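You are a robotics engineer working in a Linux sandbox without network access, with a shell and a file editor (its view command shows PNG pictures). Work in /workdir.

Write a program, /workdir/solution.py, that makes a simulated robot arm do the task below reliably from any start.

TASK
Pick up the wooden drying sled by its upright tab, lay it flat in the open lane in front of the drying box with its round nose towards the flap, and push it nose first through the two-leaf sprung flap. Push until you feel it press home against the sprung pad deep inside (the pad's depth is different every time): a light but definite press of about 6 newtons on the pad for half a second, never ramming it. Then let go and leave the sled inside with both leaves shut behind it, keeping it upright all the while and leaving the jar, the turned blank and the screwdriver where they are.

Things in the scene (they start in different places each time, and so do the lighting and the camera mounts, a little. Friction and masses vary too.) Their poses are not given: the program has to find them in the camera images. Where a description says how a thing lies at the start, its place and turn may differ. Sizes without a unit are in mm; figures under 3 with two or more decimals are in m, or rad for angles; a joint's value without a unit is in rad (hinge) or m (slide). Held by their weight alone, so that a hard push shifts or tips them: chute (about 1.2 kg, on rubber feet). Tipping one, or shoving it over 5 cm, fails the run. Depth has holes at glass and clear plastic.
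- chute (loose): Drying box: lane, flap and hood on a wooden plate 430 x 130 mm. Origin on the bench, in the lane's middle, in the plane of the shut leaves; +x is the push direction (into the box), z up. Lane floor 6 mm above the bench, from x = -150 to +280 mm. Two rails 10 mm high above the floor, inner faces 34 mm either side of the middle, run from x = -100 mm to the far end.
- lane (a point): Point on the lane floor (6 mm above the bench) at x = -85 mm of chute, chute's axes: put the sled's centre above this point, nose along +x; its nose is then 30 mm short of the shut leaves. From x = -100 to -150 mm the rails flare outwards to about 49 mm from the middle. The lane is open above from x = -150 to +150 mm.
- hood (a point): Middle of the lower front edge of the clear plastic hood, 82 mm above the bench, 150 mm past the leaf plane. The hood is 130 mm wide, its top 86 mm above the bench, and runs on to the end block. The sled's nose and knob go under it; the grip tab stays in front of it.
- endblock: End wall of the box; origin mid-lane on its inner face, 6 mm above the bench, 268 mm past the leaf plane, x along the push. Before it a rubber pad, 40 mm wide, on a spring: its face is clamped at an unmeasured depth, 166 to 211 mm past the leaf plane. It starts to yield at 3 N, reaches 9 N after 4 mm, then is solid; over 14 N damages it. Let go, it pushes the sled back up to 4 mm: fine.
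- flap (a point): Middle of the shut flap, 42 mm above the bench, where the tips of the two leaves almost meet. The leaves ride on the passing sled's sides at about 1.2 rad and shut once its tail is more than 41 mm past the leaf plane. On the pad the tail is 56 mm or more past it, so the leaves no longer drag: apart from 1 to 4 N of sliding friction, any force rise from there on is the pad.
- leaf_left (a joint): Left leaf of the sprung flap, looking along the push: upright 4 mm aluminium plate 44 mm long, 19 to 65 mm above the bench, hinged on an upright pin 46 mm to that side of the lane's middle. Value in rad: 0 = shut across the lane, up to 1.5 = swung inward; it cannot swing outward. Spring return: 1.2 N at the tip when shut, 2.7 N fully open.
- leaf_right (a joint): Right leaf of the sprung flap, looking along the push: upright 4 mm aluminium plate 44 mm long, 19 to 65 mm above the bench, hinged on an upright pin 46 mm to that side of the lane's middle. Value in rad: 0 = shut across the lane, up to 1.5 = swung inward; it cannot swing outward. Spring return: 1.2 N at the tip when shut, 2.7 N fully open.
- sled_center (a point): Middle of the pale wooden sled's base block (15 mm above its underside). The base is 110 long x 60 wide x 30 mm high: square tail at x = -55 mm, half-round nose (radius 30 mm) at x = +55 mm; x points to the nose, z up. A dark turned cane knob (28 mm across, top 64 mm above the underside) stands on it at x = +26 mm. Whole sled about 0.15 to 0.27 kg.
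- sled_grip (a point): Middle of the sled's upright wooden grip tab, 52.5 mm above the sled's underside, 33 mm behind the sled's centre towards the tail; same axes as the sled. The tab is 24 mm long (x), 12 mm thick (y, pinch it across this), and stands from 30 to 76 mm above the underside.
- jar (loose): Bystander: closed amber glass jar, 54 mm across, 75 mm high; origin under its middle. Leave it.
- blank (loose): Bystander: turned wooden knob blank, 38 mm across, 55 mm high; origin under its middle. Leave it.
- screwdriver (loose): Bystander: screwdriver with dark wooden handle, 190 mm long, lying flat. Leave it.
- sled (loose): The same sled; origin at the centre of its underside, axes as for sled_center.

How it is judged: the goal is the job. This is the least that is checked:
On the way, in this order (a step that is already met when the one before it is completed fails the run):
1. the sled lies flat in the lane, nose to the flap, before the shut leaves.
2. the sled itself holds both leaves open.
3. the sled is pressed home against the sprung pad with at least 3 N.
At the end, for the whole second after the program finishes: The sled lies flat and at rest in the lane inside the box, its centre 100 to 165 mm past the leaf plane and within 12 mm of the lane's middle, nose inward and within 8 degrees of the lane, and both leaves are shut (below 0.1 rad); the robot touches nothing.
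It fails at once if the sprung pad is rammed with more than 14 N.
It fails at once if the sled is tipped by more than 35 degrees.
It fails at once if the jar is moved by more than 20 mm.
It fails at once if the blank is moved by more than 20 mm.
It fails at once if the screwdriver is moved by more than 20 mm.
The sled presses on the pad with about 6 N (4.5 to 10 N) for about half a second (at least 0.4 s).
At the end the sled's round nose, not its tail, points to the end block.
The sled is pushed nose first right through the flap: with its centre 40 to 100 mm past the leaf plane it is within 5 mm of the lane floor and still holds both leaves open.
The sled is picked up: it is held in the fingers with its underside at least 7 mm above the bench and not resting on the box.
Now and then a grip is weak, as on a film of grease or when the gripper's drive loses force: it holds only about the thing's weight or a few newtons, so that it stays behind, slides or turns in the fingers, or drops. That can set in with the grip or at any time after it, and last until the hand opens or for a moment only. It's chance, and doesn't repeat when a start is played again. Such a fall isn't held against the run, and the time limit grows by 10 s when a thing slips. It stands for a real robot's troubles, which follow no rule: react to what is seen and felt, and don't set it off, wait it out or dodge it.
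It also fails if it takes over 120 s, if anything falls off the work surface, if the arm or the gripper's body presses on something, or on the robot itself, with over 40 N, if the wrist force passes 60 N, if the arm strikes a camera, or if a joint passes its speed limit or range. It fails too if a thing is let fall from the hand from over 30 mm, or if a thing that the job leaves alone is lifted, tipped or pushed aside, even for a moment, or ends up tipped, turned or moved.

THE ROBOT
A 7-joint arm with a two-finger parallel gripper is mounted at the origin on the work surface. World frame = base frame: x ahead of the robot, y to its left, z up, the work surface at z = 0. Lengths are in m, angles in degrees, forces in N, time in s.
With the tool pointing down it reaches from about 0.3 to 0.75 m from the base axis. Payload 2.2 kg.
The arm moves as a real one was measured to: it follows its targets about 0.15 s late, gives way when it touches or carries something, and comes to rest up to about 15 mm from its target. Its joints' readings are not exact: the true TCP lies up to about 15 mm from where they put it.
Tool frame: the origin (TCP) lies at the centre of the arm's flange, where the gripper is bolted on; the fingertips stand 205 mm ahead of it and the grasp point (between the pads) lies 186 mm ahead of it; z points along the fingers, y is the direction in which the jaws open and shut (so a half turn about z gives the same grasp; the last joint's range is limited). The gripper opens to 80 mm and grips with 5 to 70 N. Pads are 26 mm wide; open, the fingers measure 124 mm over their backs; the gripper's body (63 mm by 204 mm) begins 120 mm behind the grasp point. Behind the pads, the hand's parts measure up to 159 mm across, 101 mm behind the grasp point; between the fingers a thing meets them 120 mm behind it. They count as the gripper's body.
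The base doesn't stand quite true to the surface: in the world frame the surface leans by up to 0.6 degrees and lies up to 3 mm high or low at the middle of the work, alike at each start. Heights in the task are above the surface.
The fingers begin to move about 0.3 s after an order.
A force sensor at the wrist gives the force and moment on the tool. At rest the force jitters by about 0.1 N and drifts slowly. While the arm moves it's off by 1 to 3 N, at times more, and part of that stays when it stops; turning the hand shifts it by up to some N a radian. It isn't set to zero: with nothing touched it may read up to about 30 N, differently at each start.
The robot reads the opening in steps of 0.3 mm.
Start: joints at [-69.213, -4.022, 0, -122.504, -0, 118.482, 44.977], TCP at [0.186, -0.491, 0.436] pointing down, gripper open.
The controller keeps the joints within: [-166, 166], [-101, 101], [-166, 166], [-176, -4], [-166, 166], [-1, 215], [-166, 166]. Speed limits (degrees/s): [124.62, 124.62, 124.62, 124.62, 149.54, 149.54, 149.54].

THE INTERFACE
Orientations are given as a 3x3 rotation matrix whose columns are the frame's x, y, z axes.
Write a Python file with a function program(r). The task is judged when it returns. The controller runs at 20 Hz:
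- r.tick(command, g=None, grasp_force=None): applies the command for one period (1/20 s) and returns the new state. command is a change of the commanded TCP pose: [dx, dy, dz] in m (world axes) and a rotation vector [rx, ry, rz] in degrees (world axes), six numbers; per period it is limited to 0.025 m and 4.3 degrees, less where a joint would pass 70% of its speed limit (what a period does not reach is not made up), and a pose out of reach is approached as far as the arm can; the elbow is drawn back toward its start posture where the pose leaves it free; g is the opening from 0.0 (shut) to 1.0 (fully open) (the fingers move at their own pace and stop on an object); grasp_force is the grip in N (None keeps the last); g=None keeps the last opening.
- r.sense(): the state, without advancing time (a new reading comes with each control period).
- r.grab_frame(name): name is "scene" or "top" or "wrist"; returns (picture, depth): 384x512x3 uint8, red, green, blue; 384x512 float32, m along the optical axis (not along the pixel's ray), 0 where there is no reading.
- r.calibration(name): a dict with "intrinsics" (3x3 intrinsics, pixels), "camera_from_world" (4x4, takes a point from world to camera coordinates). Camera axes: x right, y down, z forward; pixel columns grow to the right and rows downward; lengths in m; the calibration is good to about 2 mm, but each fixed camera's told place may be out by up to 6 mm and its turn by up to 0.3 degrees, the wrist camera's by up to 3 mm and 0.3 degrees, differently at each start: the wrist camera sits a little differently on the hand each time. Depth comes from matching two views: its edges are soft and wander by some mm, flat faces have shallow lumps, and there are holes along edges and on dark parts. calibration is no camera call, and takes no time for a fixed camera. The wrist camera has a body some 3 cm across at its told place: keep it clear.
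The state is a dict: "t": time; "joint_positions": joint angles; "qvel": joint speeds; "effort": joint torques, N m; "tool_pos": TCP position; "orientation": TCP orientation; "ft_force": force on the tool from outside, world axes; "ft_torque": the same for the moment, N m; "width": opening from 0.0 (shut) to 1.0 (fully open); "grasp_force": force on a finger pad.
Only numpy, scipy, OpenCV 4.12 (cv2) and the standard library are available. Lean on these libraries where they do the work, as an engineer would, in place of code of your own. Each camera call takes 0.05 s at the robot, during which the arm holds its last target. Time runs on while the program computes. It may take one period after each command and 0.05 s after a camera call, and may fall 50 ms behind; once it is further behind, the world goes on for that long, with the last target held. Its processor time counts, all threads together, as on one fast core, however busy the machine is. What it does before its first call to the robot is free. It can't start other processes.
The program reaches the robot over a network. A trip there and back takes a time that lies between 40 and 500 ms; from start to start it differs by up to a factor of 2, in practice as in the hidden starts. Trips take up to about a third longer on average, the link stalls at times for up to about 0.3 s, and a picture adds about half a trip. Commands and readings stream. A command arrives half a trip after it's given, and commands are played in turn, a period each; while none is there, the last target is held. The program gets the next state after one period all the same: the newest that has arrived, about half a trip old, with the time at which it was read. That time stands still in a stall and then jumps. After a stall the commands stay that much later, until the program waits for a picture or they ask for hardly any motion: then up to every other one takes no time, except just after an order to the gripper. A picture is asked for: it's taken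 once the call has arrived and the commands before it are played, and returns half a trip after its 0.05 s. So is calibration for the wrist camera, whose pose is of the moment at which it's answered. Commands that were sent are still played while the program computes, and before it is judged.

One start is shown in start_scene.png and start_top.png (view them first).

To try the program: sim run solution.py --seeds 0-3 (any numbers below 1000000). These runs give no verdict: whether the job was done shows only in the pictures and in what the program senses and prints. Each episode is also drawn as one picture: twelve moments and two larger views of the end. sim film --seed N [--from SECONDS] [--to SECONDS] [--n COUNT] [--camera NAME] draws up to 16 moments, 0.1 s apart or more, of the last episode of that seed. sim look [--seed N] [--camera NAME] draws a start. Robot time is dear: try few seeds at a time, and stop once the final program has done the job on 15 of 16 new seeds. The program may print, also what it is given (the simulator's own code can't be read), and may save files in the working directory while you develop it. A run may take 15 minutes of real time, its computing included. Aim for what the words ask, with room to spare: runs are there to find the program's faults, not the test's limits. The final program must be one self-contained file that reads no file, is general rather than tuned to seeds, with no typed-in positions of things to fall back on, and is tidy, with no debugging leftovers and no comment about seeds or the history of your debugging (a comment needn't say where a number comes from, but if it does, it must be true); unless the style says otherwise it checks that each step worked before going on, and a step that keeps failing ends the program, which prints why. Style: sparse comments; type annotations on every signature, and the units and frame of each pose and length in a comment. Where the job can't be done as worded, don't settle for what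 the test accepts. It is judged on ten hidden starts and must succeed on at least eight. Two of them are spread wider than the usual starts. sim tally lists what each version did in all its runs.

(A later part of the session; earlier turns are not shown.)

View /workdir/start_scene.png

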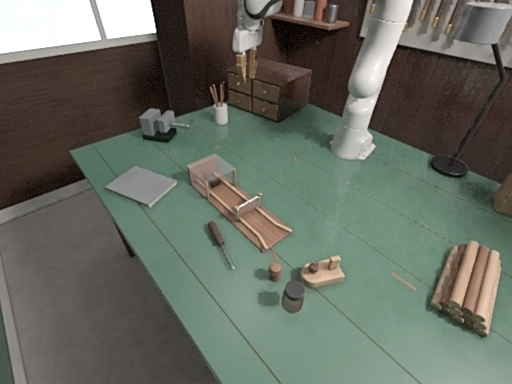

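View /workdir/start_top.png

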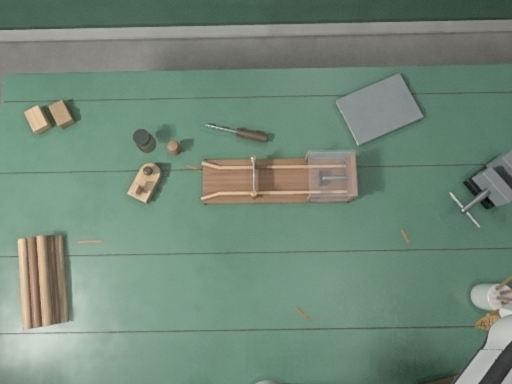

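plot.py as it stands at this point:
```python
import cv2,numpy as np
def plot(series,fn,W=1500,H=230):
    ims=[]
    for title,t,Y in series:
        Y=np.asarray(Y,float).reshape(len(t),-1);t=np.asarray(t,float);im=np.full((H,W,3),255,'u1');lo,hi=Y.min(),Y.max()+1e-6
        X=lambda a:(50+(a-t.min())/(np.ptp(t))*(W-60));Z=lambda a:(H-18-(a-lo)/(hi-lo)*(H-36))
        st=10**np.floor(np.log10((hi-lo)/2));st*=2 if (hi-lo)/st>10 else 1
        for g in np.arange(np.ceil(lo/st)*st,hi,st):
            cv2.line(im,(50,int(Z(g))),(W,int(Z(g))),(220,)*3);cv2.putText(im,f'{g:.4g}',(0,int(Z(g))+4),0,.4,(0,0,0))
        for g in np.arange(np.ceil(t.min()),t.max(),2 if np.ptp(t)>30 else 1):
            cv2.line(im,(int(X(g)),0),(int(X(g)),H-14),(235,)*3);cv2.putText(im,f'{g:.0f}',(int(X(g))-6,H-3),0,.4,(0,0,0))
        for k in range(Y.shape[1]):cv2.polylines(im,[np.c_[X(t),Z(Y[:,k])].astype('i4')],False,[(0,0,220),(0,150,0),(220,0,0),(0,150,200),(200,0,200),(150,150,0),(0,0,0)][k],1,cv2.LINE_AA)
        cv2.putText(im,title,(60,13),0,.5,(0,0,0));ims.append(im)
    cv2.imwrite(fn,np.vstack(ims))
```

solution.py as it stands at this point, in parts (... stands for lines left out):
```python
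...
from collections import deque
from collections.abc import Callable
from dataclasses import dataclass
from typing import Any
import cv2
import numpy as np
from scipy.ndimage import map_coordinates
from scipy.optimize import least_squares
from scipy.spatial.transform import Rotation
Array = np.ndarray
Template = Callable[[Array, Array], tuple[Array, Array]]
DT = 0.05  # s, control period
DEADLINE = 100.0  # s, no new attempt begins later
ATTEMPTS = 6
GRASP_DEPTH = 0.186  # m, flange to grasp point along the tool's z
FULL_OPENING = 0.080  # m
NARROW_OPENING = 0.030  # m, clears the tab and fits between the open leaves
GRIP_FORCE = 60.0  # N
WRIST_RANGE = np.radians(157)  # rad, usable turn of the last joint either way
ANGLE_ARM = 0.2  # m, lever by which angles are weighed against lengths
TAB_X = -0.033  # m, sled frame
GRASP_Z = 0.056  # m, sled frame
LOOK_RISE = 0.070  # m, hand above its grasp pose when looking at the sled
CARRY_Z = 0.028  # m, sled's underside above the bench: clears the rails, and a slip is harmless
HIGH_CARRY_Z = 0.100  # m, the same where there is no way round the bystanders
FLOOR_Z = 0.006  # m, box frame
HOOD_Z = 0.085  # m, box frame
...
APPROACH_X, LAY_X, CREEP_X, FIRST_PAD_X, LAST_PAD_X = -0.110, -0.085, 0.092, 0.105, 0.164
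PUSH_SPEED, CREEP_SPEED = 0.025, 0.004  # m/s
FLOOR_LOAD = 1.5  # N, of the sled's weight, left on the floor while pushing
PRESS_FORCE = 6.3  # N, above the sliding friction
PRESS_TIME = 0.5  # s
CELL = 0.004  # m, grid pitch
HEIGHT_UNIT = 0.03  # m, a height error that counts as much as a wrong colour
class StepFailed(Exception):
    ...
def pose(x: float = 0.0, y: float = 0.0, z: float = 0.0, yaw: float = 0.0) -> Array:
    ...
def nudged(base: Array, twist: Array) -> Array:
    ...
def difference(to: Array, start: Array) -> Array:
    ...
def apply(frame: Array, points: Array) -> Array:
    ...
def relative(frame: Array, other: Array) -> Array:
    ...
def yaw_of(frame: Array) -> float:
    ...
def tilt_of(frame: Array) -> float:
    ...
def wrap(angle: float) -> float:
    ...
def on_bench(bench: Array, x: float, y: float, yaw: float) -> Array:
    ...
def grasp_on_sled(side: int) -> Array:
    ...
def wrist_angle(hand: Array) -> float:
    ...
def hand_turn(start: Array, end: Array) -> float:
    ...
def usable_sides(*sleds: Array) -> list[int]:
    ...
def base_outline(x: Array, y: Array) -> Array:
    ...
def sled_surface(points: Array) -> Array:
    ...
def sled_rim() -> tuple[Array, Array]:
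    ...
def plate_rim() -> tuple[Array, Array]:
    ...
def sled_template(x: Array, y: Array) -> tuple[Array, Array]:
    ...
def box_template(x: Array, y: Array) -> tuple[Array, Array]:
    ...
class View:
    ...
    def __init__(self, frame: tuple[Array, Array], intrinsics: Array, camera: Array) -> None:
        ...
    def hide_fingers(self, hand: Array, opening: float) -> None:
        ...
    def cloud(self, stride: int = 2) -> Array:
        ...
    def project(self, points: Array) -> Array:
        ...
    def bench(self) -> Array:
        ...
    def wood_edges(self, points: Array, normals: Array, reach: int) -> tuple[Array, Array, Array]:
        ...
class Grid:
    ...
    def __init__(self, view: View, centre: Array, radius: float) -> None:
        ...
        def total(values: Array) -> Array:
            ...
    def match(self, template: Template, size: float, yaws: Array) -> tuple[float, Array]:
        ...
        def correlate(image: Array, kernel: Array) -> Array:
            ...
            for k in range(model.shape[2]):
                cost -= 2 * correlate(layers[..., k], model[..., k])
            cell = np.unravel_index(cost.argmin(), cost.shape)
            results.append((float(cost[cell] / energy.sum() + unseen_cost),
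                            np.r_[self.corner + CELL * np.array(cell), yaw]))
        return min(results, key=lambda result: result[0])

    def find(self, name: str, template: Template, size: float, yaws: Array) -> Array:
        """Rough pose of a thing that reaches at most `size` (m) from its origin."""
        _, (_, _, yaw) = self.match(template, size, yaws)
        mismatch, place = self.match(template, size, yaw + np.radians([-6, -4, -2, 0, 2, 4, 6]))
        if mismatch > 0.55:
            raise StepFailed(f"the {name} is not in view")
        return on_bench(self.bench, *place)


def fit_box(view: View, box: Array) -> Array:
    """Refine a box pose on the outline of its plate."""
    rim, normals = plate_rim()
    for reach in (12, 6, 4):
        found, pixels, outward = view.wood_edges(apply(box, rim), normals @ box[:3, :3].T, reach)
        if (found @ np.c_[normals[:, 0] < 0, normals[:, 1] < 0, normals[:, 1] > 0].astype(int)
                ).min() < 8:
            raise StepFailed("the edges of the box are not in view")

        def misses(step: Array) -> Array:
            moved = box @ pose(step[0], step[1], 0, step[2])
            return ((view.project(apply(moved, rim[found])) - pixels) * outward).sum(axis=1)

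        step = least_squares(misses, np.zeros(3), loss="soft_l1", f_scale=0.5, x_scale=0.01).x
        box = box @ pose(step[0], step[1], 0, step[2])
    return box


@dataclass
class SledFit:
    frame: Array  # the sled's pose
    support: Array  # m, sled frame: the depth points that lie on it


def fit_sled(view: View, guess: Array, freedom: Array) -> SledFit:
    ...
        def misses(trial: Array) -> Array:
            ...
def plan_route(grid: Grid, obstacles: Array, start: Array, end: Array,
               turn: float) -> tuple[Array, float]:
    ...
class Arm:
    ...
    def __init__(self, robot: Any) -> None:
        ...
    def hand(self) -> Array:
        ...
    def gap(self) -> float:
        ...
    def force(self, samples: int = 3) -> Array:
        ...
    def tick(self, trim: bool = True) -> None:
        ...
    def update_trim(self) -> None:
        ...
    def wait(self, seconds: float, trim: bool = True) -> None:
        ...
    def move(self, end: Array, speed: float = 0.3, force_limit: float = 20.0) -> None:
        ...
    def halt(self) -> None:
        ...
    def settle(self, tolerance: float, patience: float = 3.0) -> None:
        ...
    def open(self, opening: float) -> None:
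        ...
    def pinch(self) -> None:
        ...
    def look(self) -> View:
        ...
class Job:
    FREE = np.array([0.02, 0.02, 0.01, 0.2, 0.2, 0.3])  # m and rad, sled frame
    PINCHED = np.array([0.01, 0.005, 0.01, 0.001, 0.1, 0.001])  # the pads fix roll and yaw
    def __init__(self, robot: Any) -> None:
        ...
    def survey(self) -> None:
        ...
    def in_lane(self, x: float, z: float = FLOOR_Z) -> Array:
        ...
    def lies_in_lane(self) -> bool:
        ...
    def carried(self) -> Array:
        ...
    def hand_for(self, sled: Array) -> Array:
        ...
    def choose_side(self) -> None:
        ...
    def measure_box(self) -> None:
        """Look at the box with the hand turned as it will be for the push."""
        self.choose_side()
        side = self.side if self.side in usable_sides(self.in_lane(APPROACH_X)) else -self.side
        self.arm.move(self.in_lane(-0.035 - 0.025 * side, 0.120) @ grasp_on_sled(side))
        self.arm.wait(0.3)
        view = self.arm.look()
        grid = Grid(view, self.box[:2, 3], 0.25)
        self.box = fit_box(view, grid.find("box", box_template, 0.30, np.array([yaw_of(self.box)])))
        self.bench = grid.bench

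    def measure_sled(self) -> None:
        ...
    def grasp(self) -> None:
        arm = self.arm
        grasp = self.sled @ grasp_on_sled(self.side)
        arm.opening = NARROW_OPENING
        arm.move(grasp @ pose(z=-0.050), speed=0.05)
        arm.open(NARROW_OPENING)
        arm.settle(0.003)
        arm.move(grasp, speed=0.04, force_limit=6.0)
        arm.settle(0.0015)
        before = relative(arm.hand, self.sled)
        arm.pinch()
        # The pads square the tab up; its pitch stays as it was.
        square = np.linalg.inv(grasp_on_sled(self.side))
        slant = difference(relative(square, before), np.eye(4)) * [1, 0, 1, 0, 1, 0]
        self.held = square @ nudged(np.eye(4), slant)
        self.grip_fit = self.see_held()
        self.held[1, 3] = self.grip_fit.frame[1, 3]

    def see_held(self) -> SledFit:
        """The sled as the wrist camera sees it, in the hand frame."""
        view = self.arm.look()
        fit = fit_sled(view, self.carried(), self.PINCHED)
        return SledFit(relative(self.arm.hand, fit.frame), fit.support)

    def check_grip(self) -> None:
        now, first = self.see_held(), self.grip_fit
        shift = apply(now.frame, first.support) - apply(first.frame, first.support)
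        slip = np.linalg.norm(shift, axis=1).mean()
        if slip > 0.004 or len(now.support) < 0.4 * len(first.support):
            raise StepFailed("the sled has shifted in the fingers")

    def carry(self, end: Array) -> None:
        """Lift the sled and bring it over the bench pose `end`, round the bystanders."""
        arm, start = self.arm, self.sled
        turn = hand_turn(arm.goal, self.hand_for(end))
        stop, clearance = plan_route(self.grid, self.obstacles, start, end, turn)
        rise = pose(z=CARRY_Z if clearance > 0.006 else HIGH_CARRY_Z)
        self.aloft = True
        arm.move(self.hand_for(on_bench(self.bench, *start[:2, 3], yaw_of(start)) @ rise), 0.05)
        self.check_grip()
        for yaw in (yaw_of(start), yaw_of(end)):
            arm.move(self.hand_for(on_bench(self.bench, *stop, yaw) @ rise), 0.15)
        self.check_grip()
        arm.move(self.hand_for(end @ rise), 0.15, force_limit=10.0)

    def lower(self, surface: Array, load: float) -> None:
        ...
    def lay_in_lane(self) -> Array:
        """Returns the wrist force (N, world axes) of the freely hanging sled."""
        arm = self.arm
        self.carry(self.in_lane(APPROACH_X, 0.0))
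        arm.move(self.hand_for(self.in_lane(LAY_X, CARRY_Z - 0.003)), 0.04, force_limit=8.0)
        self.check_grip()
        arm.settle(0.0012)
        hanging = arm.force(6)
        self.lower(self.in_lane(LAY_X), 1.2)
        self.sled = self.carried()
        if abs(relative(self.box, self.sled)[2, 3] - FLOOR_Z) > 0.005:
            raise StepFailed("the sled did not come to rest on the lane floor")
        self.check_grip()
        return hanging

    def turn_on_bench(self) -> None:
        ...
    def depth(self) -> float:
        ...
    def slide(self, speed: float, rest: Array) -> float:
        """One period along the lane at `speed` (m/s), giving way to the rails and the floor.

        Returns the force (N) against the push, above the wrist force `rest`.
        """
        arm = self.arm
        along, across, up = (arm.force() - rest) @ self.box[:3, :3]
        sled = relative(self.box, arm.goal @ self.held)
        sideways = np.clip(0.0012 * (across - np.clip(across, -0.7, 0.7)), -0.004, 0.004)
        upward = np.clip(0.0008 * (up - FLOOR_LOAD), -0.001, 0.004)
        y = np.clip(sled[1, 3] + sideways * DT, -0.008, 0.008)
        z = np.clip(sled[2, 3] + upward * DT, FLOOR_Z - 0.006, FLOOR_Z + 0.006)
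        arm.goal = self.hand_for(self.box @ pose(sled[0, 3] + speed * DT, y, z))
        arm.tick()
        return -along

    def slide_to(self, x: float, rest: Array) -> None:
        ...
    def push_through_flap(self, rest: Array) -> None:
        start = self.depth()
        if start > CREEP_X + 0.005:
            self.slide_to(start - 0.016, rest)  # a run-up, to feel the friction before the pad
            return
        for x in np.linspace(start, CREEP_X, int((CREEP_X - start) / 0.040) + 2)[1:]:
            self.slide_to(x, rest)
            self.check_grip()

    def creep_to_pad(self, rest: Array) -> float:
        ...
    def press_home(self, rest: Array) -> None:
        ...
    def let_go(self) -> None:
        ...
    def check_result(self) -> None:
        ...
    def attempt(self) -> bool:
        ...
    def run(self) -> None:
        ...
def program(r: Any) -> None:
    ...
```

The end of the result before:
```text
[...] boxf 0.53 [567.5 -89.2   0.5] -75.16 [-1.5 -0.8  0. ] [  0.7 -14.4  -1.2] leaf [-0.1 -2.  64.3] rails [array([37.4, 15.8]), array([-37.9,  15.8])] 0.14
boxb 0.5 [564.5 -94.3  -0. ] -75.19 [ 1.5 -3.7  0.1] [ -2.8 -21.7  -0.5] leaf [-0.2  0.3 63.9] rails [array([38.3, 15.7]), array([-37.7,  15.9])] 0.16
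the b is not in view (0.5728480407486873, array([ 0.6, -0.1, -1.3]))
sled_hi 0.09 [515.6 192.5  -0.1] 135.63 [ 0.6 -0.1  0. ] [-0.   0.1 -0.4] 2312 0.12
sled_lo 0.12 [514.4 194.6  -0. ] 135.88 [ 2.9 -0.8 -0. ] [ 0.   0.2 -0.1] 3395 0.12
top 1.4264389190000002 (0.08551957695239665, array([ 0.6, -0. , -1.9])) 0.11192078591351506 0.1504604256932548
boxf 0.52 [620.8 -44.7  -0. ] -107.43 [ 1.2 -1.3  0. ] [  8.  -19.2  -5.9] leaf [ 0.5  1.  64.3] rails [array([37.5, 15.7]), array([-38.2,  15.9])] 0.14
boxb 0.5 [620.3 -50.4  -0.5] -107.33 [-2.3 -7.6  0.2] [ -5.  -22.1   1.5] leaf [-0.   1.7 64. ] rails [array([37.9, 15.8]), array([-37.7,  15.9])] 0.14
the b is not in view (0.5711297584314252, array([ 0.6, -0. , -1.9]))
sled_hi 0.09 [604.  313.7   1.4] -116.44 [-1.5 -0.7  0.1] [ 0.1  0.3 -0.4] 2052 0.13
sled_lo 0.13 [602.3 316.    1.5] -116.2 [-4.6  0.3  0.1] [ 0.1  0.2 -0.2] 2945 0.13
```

```bash
cd /workdir; python3 - <<'E'
s=open('solution.py').read()
def rep(a,b):
    global s
    assert s.count(a)==1,a
    s=s.replace(a,b)
a=s.index('def fit_box');b=s.index('@dataclass')
s=s[:a]+'''def fit_box(view: View, box: Array) -> tuple[Array, bool]:
    """Refine a box pose on the outline of its plate; also says whether three edges were seen."""
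    rim, normals = plate_rim()
    freedom = np.array([0.01, 0.01, 0.02])  # m, m, rad
    for reach in (20, 8, 4):
        found, pixels, outward = view.wood_edges(apply(box, rim), normals @ box[:3, :3].T, reach)
        front, right, left = ((found & edge).sum() >= 8 for edge in
                              (normals[:, 0] < 0, normals[:, 1] < 0, normals[:, 1] > 0))
        if not (right and left):
            return box, False

        def moved(step: Array) -> Array:
            x, y, yaw = step * freedom
            return box @ pose(x * front, y, 0, yaw)

        def misses(step: Array) -> Array:
            edges = (view.project(apply(moved(step), rim[found])) - pixels) * outward
            return np.r_[edges.sum(axis=1), step]

        box = moved(least_squares(misses, np.zeros(3), loss="soft_l1", f_scale=0.5).x)
    return box, bool(front)


'''+s[b:]
rep('''yaws: Array) -> Array:
        """Rough''','''yaws: Array,
             limit: float = 0.55) -> Array:
        """Rough''')
rep('mismatch > 0.55','mismatch > limit')
rep('''        self.box = fit_box(view, grid.find("box", box_template, 0.30, np.array([yaw_of(self.box)])))
        self.bench = grid.bench
''','''        rough = grid.find("box", box_template, 0.30, np.array([yaw_of(self.box)]), limit=0.7)
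        box, complete = fit_box(view, rough)
        if not complete or np.linalg.norm(difference(box, self.box)[:3]) > 0.05:
            raise StepFailed("the wrist camera does not confirm the place of the box")
        self.box, self.bench = box, grid.bench
''')
rep('self.grip_fit = self.see_held()','self.grip_fit = self.see_held(arm.look())')
rep('''    def see_held(self) -> SledFit:
        """The sled as the wrist camera sees it, in the hand frame."""
        view = self.arm.look()
''','''    def see_held(self, view: View) -> SledFit:
        """The sled as the wrist camera sees it, in the hand frame."""
''')
rep('''    def check_grip(self) -> None:
        now, first = self.see_held(), self.grip_fit
''','''    def check_grip(self) -> View:
        view = self.arm.look()
        now, first = self.see_held(view), self.grip_fit
''')
rep('''shifted in the fingers")
''','''shifted in the fingers")
        return view
''')
rep('''        arm.move(self.hand_for(self.in_lane(LAY_X, CARRY_Z - 0.003)), 0.04, force_limit=8.0)
        self.check_grip()
        arm.settle(0.0012)
''','''        view = self.check_grip()
        self.box, _ = fit_box(view, on_bench(view.bench(), *self.box[:2, 3], yaw_of(self.box)))
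        arm.move(self.hand_for(self.in_lane(LAY_X, CARRY_Z - 0.003)), 0.04, force_limit=8.0)
        arm.settle(0.0012)
''')
rep('''            self.slide_to(x, rest)
            self.check_grip()
''','''            self.slide_to(x, rest)
            self.box, _ = fit_box(self.check_grip(), self.box)
''')
rep('''        sideways = np.clip(0.0012 * (across - np.clip(across, -0.7, 0.7)), -0.004, 0.004)
''','''        rubbing = across - np.clip(across, -0.7, 0.7)
        sideways = np.clip(0.0012 * rubbing - 0.7 * sled[1, 3], -0.004, 0.004)
''')
rep('''        y = np.clip(sled[1, 3] + sideways * DT, -0.008, 0.008)
        z = np.clip(sled[2, 3] + upward * DT, FLOOR_Z - 0.006, FLOOR_Z + 0.006)
''','''        y = sled[1, 3] + sideways * DT
        z = np.clip(sled[2, 3] + upward * DT, FLOOR_Z - 0.010, FLOOR_Z + 0.010)
''')
open('solution.py','w').write(s)
E
cat > harness.txt <<'E'


# ---- development harness ----
import pickle, os, time
LOG=[];FR=[];TAG=[''];J=[None];FAULT=None
def _wrap(name):
    f=getattr(Job,name)
    def g(self,*a,**k):
        J[0]=self;TAG.append(name);t=self.arm.state['t']
        try: return f(self,*a,**k)
        finally:
            TAG.pop()
            s=relative(self.box,self.carried() if self.arm.holding else self.sled)
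            if name not in('see_held','slide_to','check_grip'):print(f"{name} {t:.1f}-{self.arm.state['t']:.1f} side {self.side} sled",(s[:3,3]*1e3).round(1),np.degrees(difference(s,np.eye(4))[3:]).round(1),'j7 %.0f'%self.arm.state['joint_positions'][6])
    setattr(Job,name,g)
for n in 'measure_box measure_sled grasp carry lower slide_to creep_to_pad press_home let_go check_result check_grip'.split():_wrap(n)
_sh=Job.see_held
def see_held(self,view):
    f=_sh(self,view);d=difference(relative(self.held,f.frame),np.eye(4));g=self.grip_fit
    sl=np.linalg.norm(apply(f.frame,g.support)-apply(g.frame,g.support),axis=1).mean()*1e3 if len(g.support) else 0
    print('   held t %.1f'%self.arm.state['t'],(d[:3]*1e3).round(1),'pitch %.1f'%np.degrees(d[4]),'n',len(f.support),'slip %.1f'%sl,'box',(self.box[:3,3]*1e3).round(1),'%.2f'%np.degrees(yaw_of(self.box)));return f
Job.see_held=see_held
_pr=plan_route
def plan_route(*a):
    o=_pr(*a);print('   route',a[2][:2,3].round(3),o[0].round(3),'clear %.3f turn %.0f'%(o[1],np.degrees(a[4])));return o
class Proxy:
    def __init__(s,r):s.r=r
    def sense(s):return s.r.sense()
    def calibration(s,n):return s.r.calibration(n)
    def grab_frame(s,n):
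        f=s.r.grab_frame(n);j=J[0];FR.append((n,f,s.r.sense(),TAG[-1],j and (j.arm.mount,j.arm.intrinsics,j.held.copy(),j.box.copy())));return f
    def tick(s,c,g,f):
        j=J[0]
        if FAULT:g,f=FAULT(j,g,f)
        st=s.r.tick(c,g,f)
        LOG.append((TAG[-1],st,j.arm.goal.copy(),j.arm.trim.copy(),j.box.copy(),j.held.copy()));return st
_program=program
def program(r):
    try:_program(Proxy(r))
    finally:
        fn='data/r%d.pkl'%(int(time.time()*100)%10**7);pickle.dump((LOG,FR),open(fn,'wb'));print('LOG',fn)
E
cat > show.py <<'E'
import sys,pickle
from plot import *
from solution import *
L,FR=pickle.load(open(sys.argv[1],'rb'))
t0=float(sys.argv[2]) if len(sys.argv)>2 else 0;t1=float(sys.argv[3]) if len(sys.argv)>3 else 999
L=[l for l in L if t0<=l[1]['t']<=t1];t=[l[1]['t'] for l in L];R=L[-1][4][:3,:3]
def H(s):
    M=np.eye(4);M[:3,:3]=s['orientation'];M[:3,3]=s['tool_pos'];return M@pose(z=.186)
g=lambda k:np.array([l[1][k] for l in L])
S=np.array([difference(relative(l[4],H(l[1])@l[5]),np.eye(4)) for l in L]);G=np.array([difference(relative(l[4],l[2]@l[5]),np.eye(4)) for l in L])
tr=np.array([l[3] for l in L])
plot([('F',t,(g('ft_force')-g('ft_force')[0])@R),('M',t,(g('ft_torque')-g('ft_torque')[0])@R),('x',t,np.c_[S[:,0],G[:,0]]*1e3),('y z, goal y z',t,np.clip(np.c_[S[:,1:3],G[:,1:3]]*1e3,-12,30)),('rpy',t,np.clip(np.degrees(S[:,3:]),-3,3)),('trim',t,np.c_[tr[:,:3]@R,tr[:,3:]@R*.2]*1e3),('gap,grip',t,np.c_[g('width')*80,g('grasp_force')])],'m.png',H=200)
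im=[f[1][0][...,::-1].copy() for f in FR]
for i,f in zip(im,FR):cv2.putText(i,'%s %.1f'%(f[3],f[2]['t']),(5,20),0,.7,(255,255,255),2)
im+=[im[0]*0]*(-len(im)%5)
cv2.imwrite('m2.png',cv2.resize(np.vstack([np.hstack(im[i:i+5]) for i in range(0,len(im),5)]),None,fx=.7,fy=.7,interpolation=cv2.INTER_AREA))
E
cat solution.py harness.txt > dev.py; sim run dev.py --seeds 0-1
```

```text
seed 0: ran (109.98 s, 2.23 s of it while the program computed)
  peaks (forces smoothed over 0.04 s; joint_speed as a share of its limit): {'wrist_N': 14.61, 'joint_speed': 0.28}
  printed:
    measure_box 0.1-6.1 side -1 sled [-359.3 -138.    14. ] [-0.8  1.6 -6.7] j7 -24
    measure_sled 6.1-8.9 side -1 sled [-345.8 -126.2   11.5] [ 0.8  0.6 -8.8] j7 13
       held t 14.7 [-1.4  1.1 -1.1] pitch 2.0 n 1189 slip 0.0 box [ 6.21e+02 -5.23e+01 -6.00e-01] -107.29
    grasp 8.9-14.7 side -1 sled [-346.2 -125.4   11.6] [ 1.   0.6 -9.5] j7 13
       route [0.603 0.316] [0.583 0.216] clear 0.023 turn 9
       held t 16.7 [-1.5 -0.3 -1.3] pitch 2.2 n 1155 slip 0.2 box [ 6.21e+02 -5.23e+01 -6.00e-01] -107.29
       held t 19.1 [-1.6 -0.2 -1.2] pitch 2.1 n 1146 slip 0.2 box [ 6.21e+02 -5.23e+01 -6.00e-01] -107.29
    carry 14.7-21.0 side -1 sled [-118.9  -17.4   32.8] [0.7 0.2 0. ] j7 -18
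       held t 21.7 [-1.6 -0.4 -1.3] pitch 2.2 n 1159 slip 0.4 box [ 6.21e+02 -5.23e+01 -6.00e-01] -107.29
    lower 25.9-28.3 side -1 sled [-83.1  -7.6  14.8] [-0.8 -0.1  0.1] j7 -22
    at 28.3 s: the sled did not come to rest on the lane floor
    let_go 28.3-30.6 side -1 sled [-83.1  -7.6  14.8] [-0.8 -0.1  0.1] j7 -22
    measure_sled 30.6-32.7 side -1 sled [-84.   -0.3   5.7] [-0.  -0.1 -1.7] j7 -22
    grasp 32.7-42.3 side -1 sled [-83.6  -0.8   6.4] [ 0.  -0.  -1.8] j7 -20
    at 42.3 s: the grip lost its force
    let_go 42.3-44.5 side -1 sled [-83.6  -0.8   6.4] [ 0.  -0.  -1.8] j7 -20
    measure_sled 44.5-46.5 side -1 sled [-84.1   2.    5.5] [-0.  -0.1 -1.5] j7 -20
       held t 53.7 [-2.4  1.4 -1. ] pitch 2.3 n 1182 slip 1.2 box [621.  -52.3   2.5] -107.30
    grasp 46.5-53.7 side -1 sled [-86.    5.2   4.8] [-0.3  0.2 -1.4] j7 -20
       held t 56.1 [-1.8 -0.1 -0.6] pitch 1.8 n 1178 slip 0.4 box [621.  -52.3   2.5] -107.30
       held t 58.4 [-2.6  0.  -1. ] pitch 2.4 n 1205 slip 0.1 box [622.1 -47.2   2.4] -107.54
       held t 60.9 [-2.9  0.4 -1. ] pitch 2.6 n 1226 slip 0.5 box [621.8 -47.6   2.4] -107.50
       held t 63.4 [-2.4  0.3 -0.7] pitch 2.1 n 1228 slip 0.4 box [621.4 -47.5   2.4] -107.47
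       held t 65.9 [-2.7  0.3 -0.9] pitch 2.3 n 1257 slip 0.4 box [621.2 -47.5   2.4] -107.18
    creep_to_pad 65.9-75.8 side -1 sled [ 1.27e+02  3.50e+00 -1.00e-01] [-0.   0.1 -0. ] j7 -39
    press_home 65.9-82.1 side -1 sled [135.2   3.9  -0.3] [-0.1  0.1 -0. ] j7 -40
    at 82.1 s: the force on the pad did not build up
    let_go 82.1-84.3 side -1 sled [135.2   3.9  -0.3] [-0.1  0.1 -0. ] j7 -41
    measure_sled 84.3-86.2 side -1 sled [129.6   4.1   0.6] [-0.5 -0.2 -0.9] j7 -41
       held t 96.0 [-3.8  1.4 -2.3] pitch 1.7 n 1343 slip 2.5 box [620.9 -47.4   2.4] -107.19
    grasp 86.2-96.0 side -1 sled [129.9   3.4   2. ] [-0.4 -0.2 -0.8] j7 -38
       route [ 0.587 -0.172] [0.667 0.068] clear 0.000 turn 1
       held t 99.3 [-8.9 -0.5 -5. ] pitch 6.7 n 1461 slip 3.0 box [620.9 -47.4   2.4] -107.19
       held t 102.6 [-8.9  0.3 -5. ] pitch 6.7 n 1449 slip 2.9 box [620.9 -47.4   2.4] -107.19
    carry 96.0-102.9 side -1 sled [-129.1    6.1   89.1] [-0.8  1.1 -0.2] j7 -17
       held t 103.7 [-8.7 -0.2 -4.9] pitch 6.4 n 1454 slip 2.8 box [620.9 -47.4   2.4] -107.19
    at 105.8 s: the hand met something on its way
    lower 106.3-107.3 side -1 sled [-88.6   3.4  53.8] [ 1.1 -0.2  0.3] j7 -19
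    let_go 105.8-108.4 side -1 sled [-88.6   3.4  53.8] [ 1.1 -0.2  0.3] j7 -19
    giving up: no time is left for another attempt
    LOG data/r2540335.pkl
seed 1: ran (114.21 s, 2.53 s of it while the program computed)
  peaks (forces smoothed over 0.04 s; joint_speed as a share of its limit): {'wrist_N': 14.32, 'joint_speed': 0.6}
  printed:
    measure_box 0.1-6.3 side -1 sled [-314.6   24.9   -2.4] [  -2.2    1.1 -146.9] j7 -63
    measure_sled 6.3-9.8 side -1 sled [-297.8   26.4    6.5] [  -0.3    1.1 -149.2] j7 109
       held t 16.6 [ 2.9 -1.6 -2.4] pitch 1.4 n 1086 slip 0.0 box [ 5.647e+02 -9.430e+01 -1.000e-01] -75.12
    grasp 9.8-16.6 side -1 sled [-298.3   30.     7.6] [  -0.3    1.6 -149.5] j7 109
       route [0.514 0.2  ] [0.514 0.2  ] clear 0.030 turn 149
       held t 18.6 [ 2.8 -0.1 -2.4] pitch 1.4 n 1094 slip 0.1 box [ 5.647e+02 -9.430e+01 -1.000e-01] -75.12
       held t 22.1 [ 2.8  0.  -2.5] pitch 1.5 n 1089 slip 0.1 box [ 5.647e+02 -9.430e+01 -1.000e-01] -75.12
    carry 16.6-24.1 side -1 sled [-119.7   -0.9   28.2] [-1.2 -1.  -0.3] j7 -50
       held t 24.8 [-1.9 -0.5 -5.9] pitch 6.0 n 1242 slip 2.8 box [ 5.647e+02 -9.430e+01 -1.000e-01] -75.12
    lower 27.5-29.6 side -1 sled [-86.  -1.  14.] [0.1 0.1 0.1] j7 -54
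    at 29.6 s: the sled did not come to rest on the lane floor
    let_go 29.6-31.7 side -1 sled [-86.  -1.  14.] [0.1 0.1 0.1] j7 -54
    measure_sled 31.7-33.6 side -1 sled [-82.7   1.7   5.7] [-0.1 -0.  -1.4] j7 -54
       held t 43.3 [-3.6 -1.4 -1.9] pitch 1.5 n 1358 slip 6.5 box [560.4 -88.    2.1] -77.32
    grasp 33.6-43.3 side -1 sled [-82.8   0.4   6.6] [ 0.  -0.  -1.5] j7 -52
       held t 45.8 [-4.  -0.1 -2. ] pitch 1.6 n 1373 slip 0.4 box [560.4 -88.    2.1] -77.32
       held t 48.3 [-3.6 -0.3 -1.8] pitch 1.6 n 1393 slip 0.3 box [565.1 -89.    2.1] -74.78
       held t 50.8 [-3.9 -0.4 -2.2] pitch 1.9 n 1356 slip 0.5 box [564.8 -90.    2.1] -74.87
       held t 53.2 [-3.8 -0.1 -2.1] pitch 1.9 n 1385 slip 0.2 box [564.3 -90.1   2.1] -74.91
       held t 55.7 [-3.9  0.2 -2. ] pitch 1.8 n 1372 slip 0.3 box [564.  -90.2   2.1] -74.59
    creep_to_pad 55.7-64.8 side -1 sled [ 1.247e+02 -1.000e-01  2.200e+00] [-0.1  0.2  0.1] j7 -77
    pressed with 5.3 N above 0.3 N of friction, sled 127 mm past the leaves
    press_home 55.7-70.6 side -1 sled [127.   -0.5   2.6] [-0.3  0.5  0.2] j7 -77
    let_go 70.6-72.2 side -1 sled [127.   -0.5   2.6] [-0.3  0.5  0.2] j7 -77
    measure_sled 72.2-74.1 side -1 sled [117.3  -0.9   0.8] [-0.6 -0.2  0.9] j7 -77
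    check_result 72.2-74.1 side -1 sled [117.3  -0.9   0.8] [-0.6 -0.2  0.9] j7 -77
    at 74.1 s: the sled is not where it was pressed
    let_go 74.1-74.3 side -1 sled [117.3  -0.9   0.8] [-0.6 -0.2  0.9] j7 -77
    measure_sled 74.3-75.2 side -1 sled [117.5  -0.9   1.2] [-0.6 -0.2  1.1] j7 -77
       held t 84.7 [-4.3 -2.  -1.9] pitch 1.6 n 1428 slip 1.4 box [563.3 -90.4   2.1] -74.48
    grasp 75.2-84.7 side -1 sled [117.6  -1.9   2. ] [-0.5 -0.2  0.9] j7 -76
       route [ 0.594 -0.204] [0.534 0.036] clear 0.000 turn -1
       held t 88.0 [-8.4  0.3 -4.1] pitch 5.7 n 1505 slip 2.5 box [563.3 -90.4   2.1] -74.48
       held t 91.2 [-8.2  0.7 -3.9] pitch 5.5 n 1495 slip 2.4 box [563.3 -90.4   2.1] -74.48
    carry 84.7-91.6 side -1 sled [-133.4    0.7   88.6] [-2.7  0.7  1.5] j7 -53
       held t 92.3 [-8.5  0.5 -4.1] pitch 5.8 n 1523 slip 2.5 box [563.3 -90.4   2.1] -74.48
    at 94.5 s: the hand met something on its way
    lower 95.0-96.0 side -1 sled [-92.4  10.7  56.4] [ 2.2 -0.2  0.2] j7 -56
    let_go 94.5-97.2 side -1 sled [-92.4  10.7  56.4] [ 2.2 -0.2  0.2] j7 -56
    measure_sled 97.2-103.1 side -1 sled [-117.4    6.1   11.2] [  0.3 -13.9 173.8] j7 123
    grasp 103.1-110.6 side -1 sled [-117.4    6.1   11.2] [  0.3 -13.9 173.8] j7 120
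    at 110.6 s: the fingers shut to 18 mm, not on the tab
    let_go 110.6-112.6 side -1 sled [-117.4    6.1   11.2] [  0.3 -13.9 173.8] j7 120
    giving up: no time is left for another attempt
    LOG data/r2541010.pkl
seed 0 drawn, picture: /workdir/pics/film_6_0.png
seed 1 drawn, picture: /workdir/pics/film_6_1.png
2 run
```

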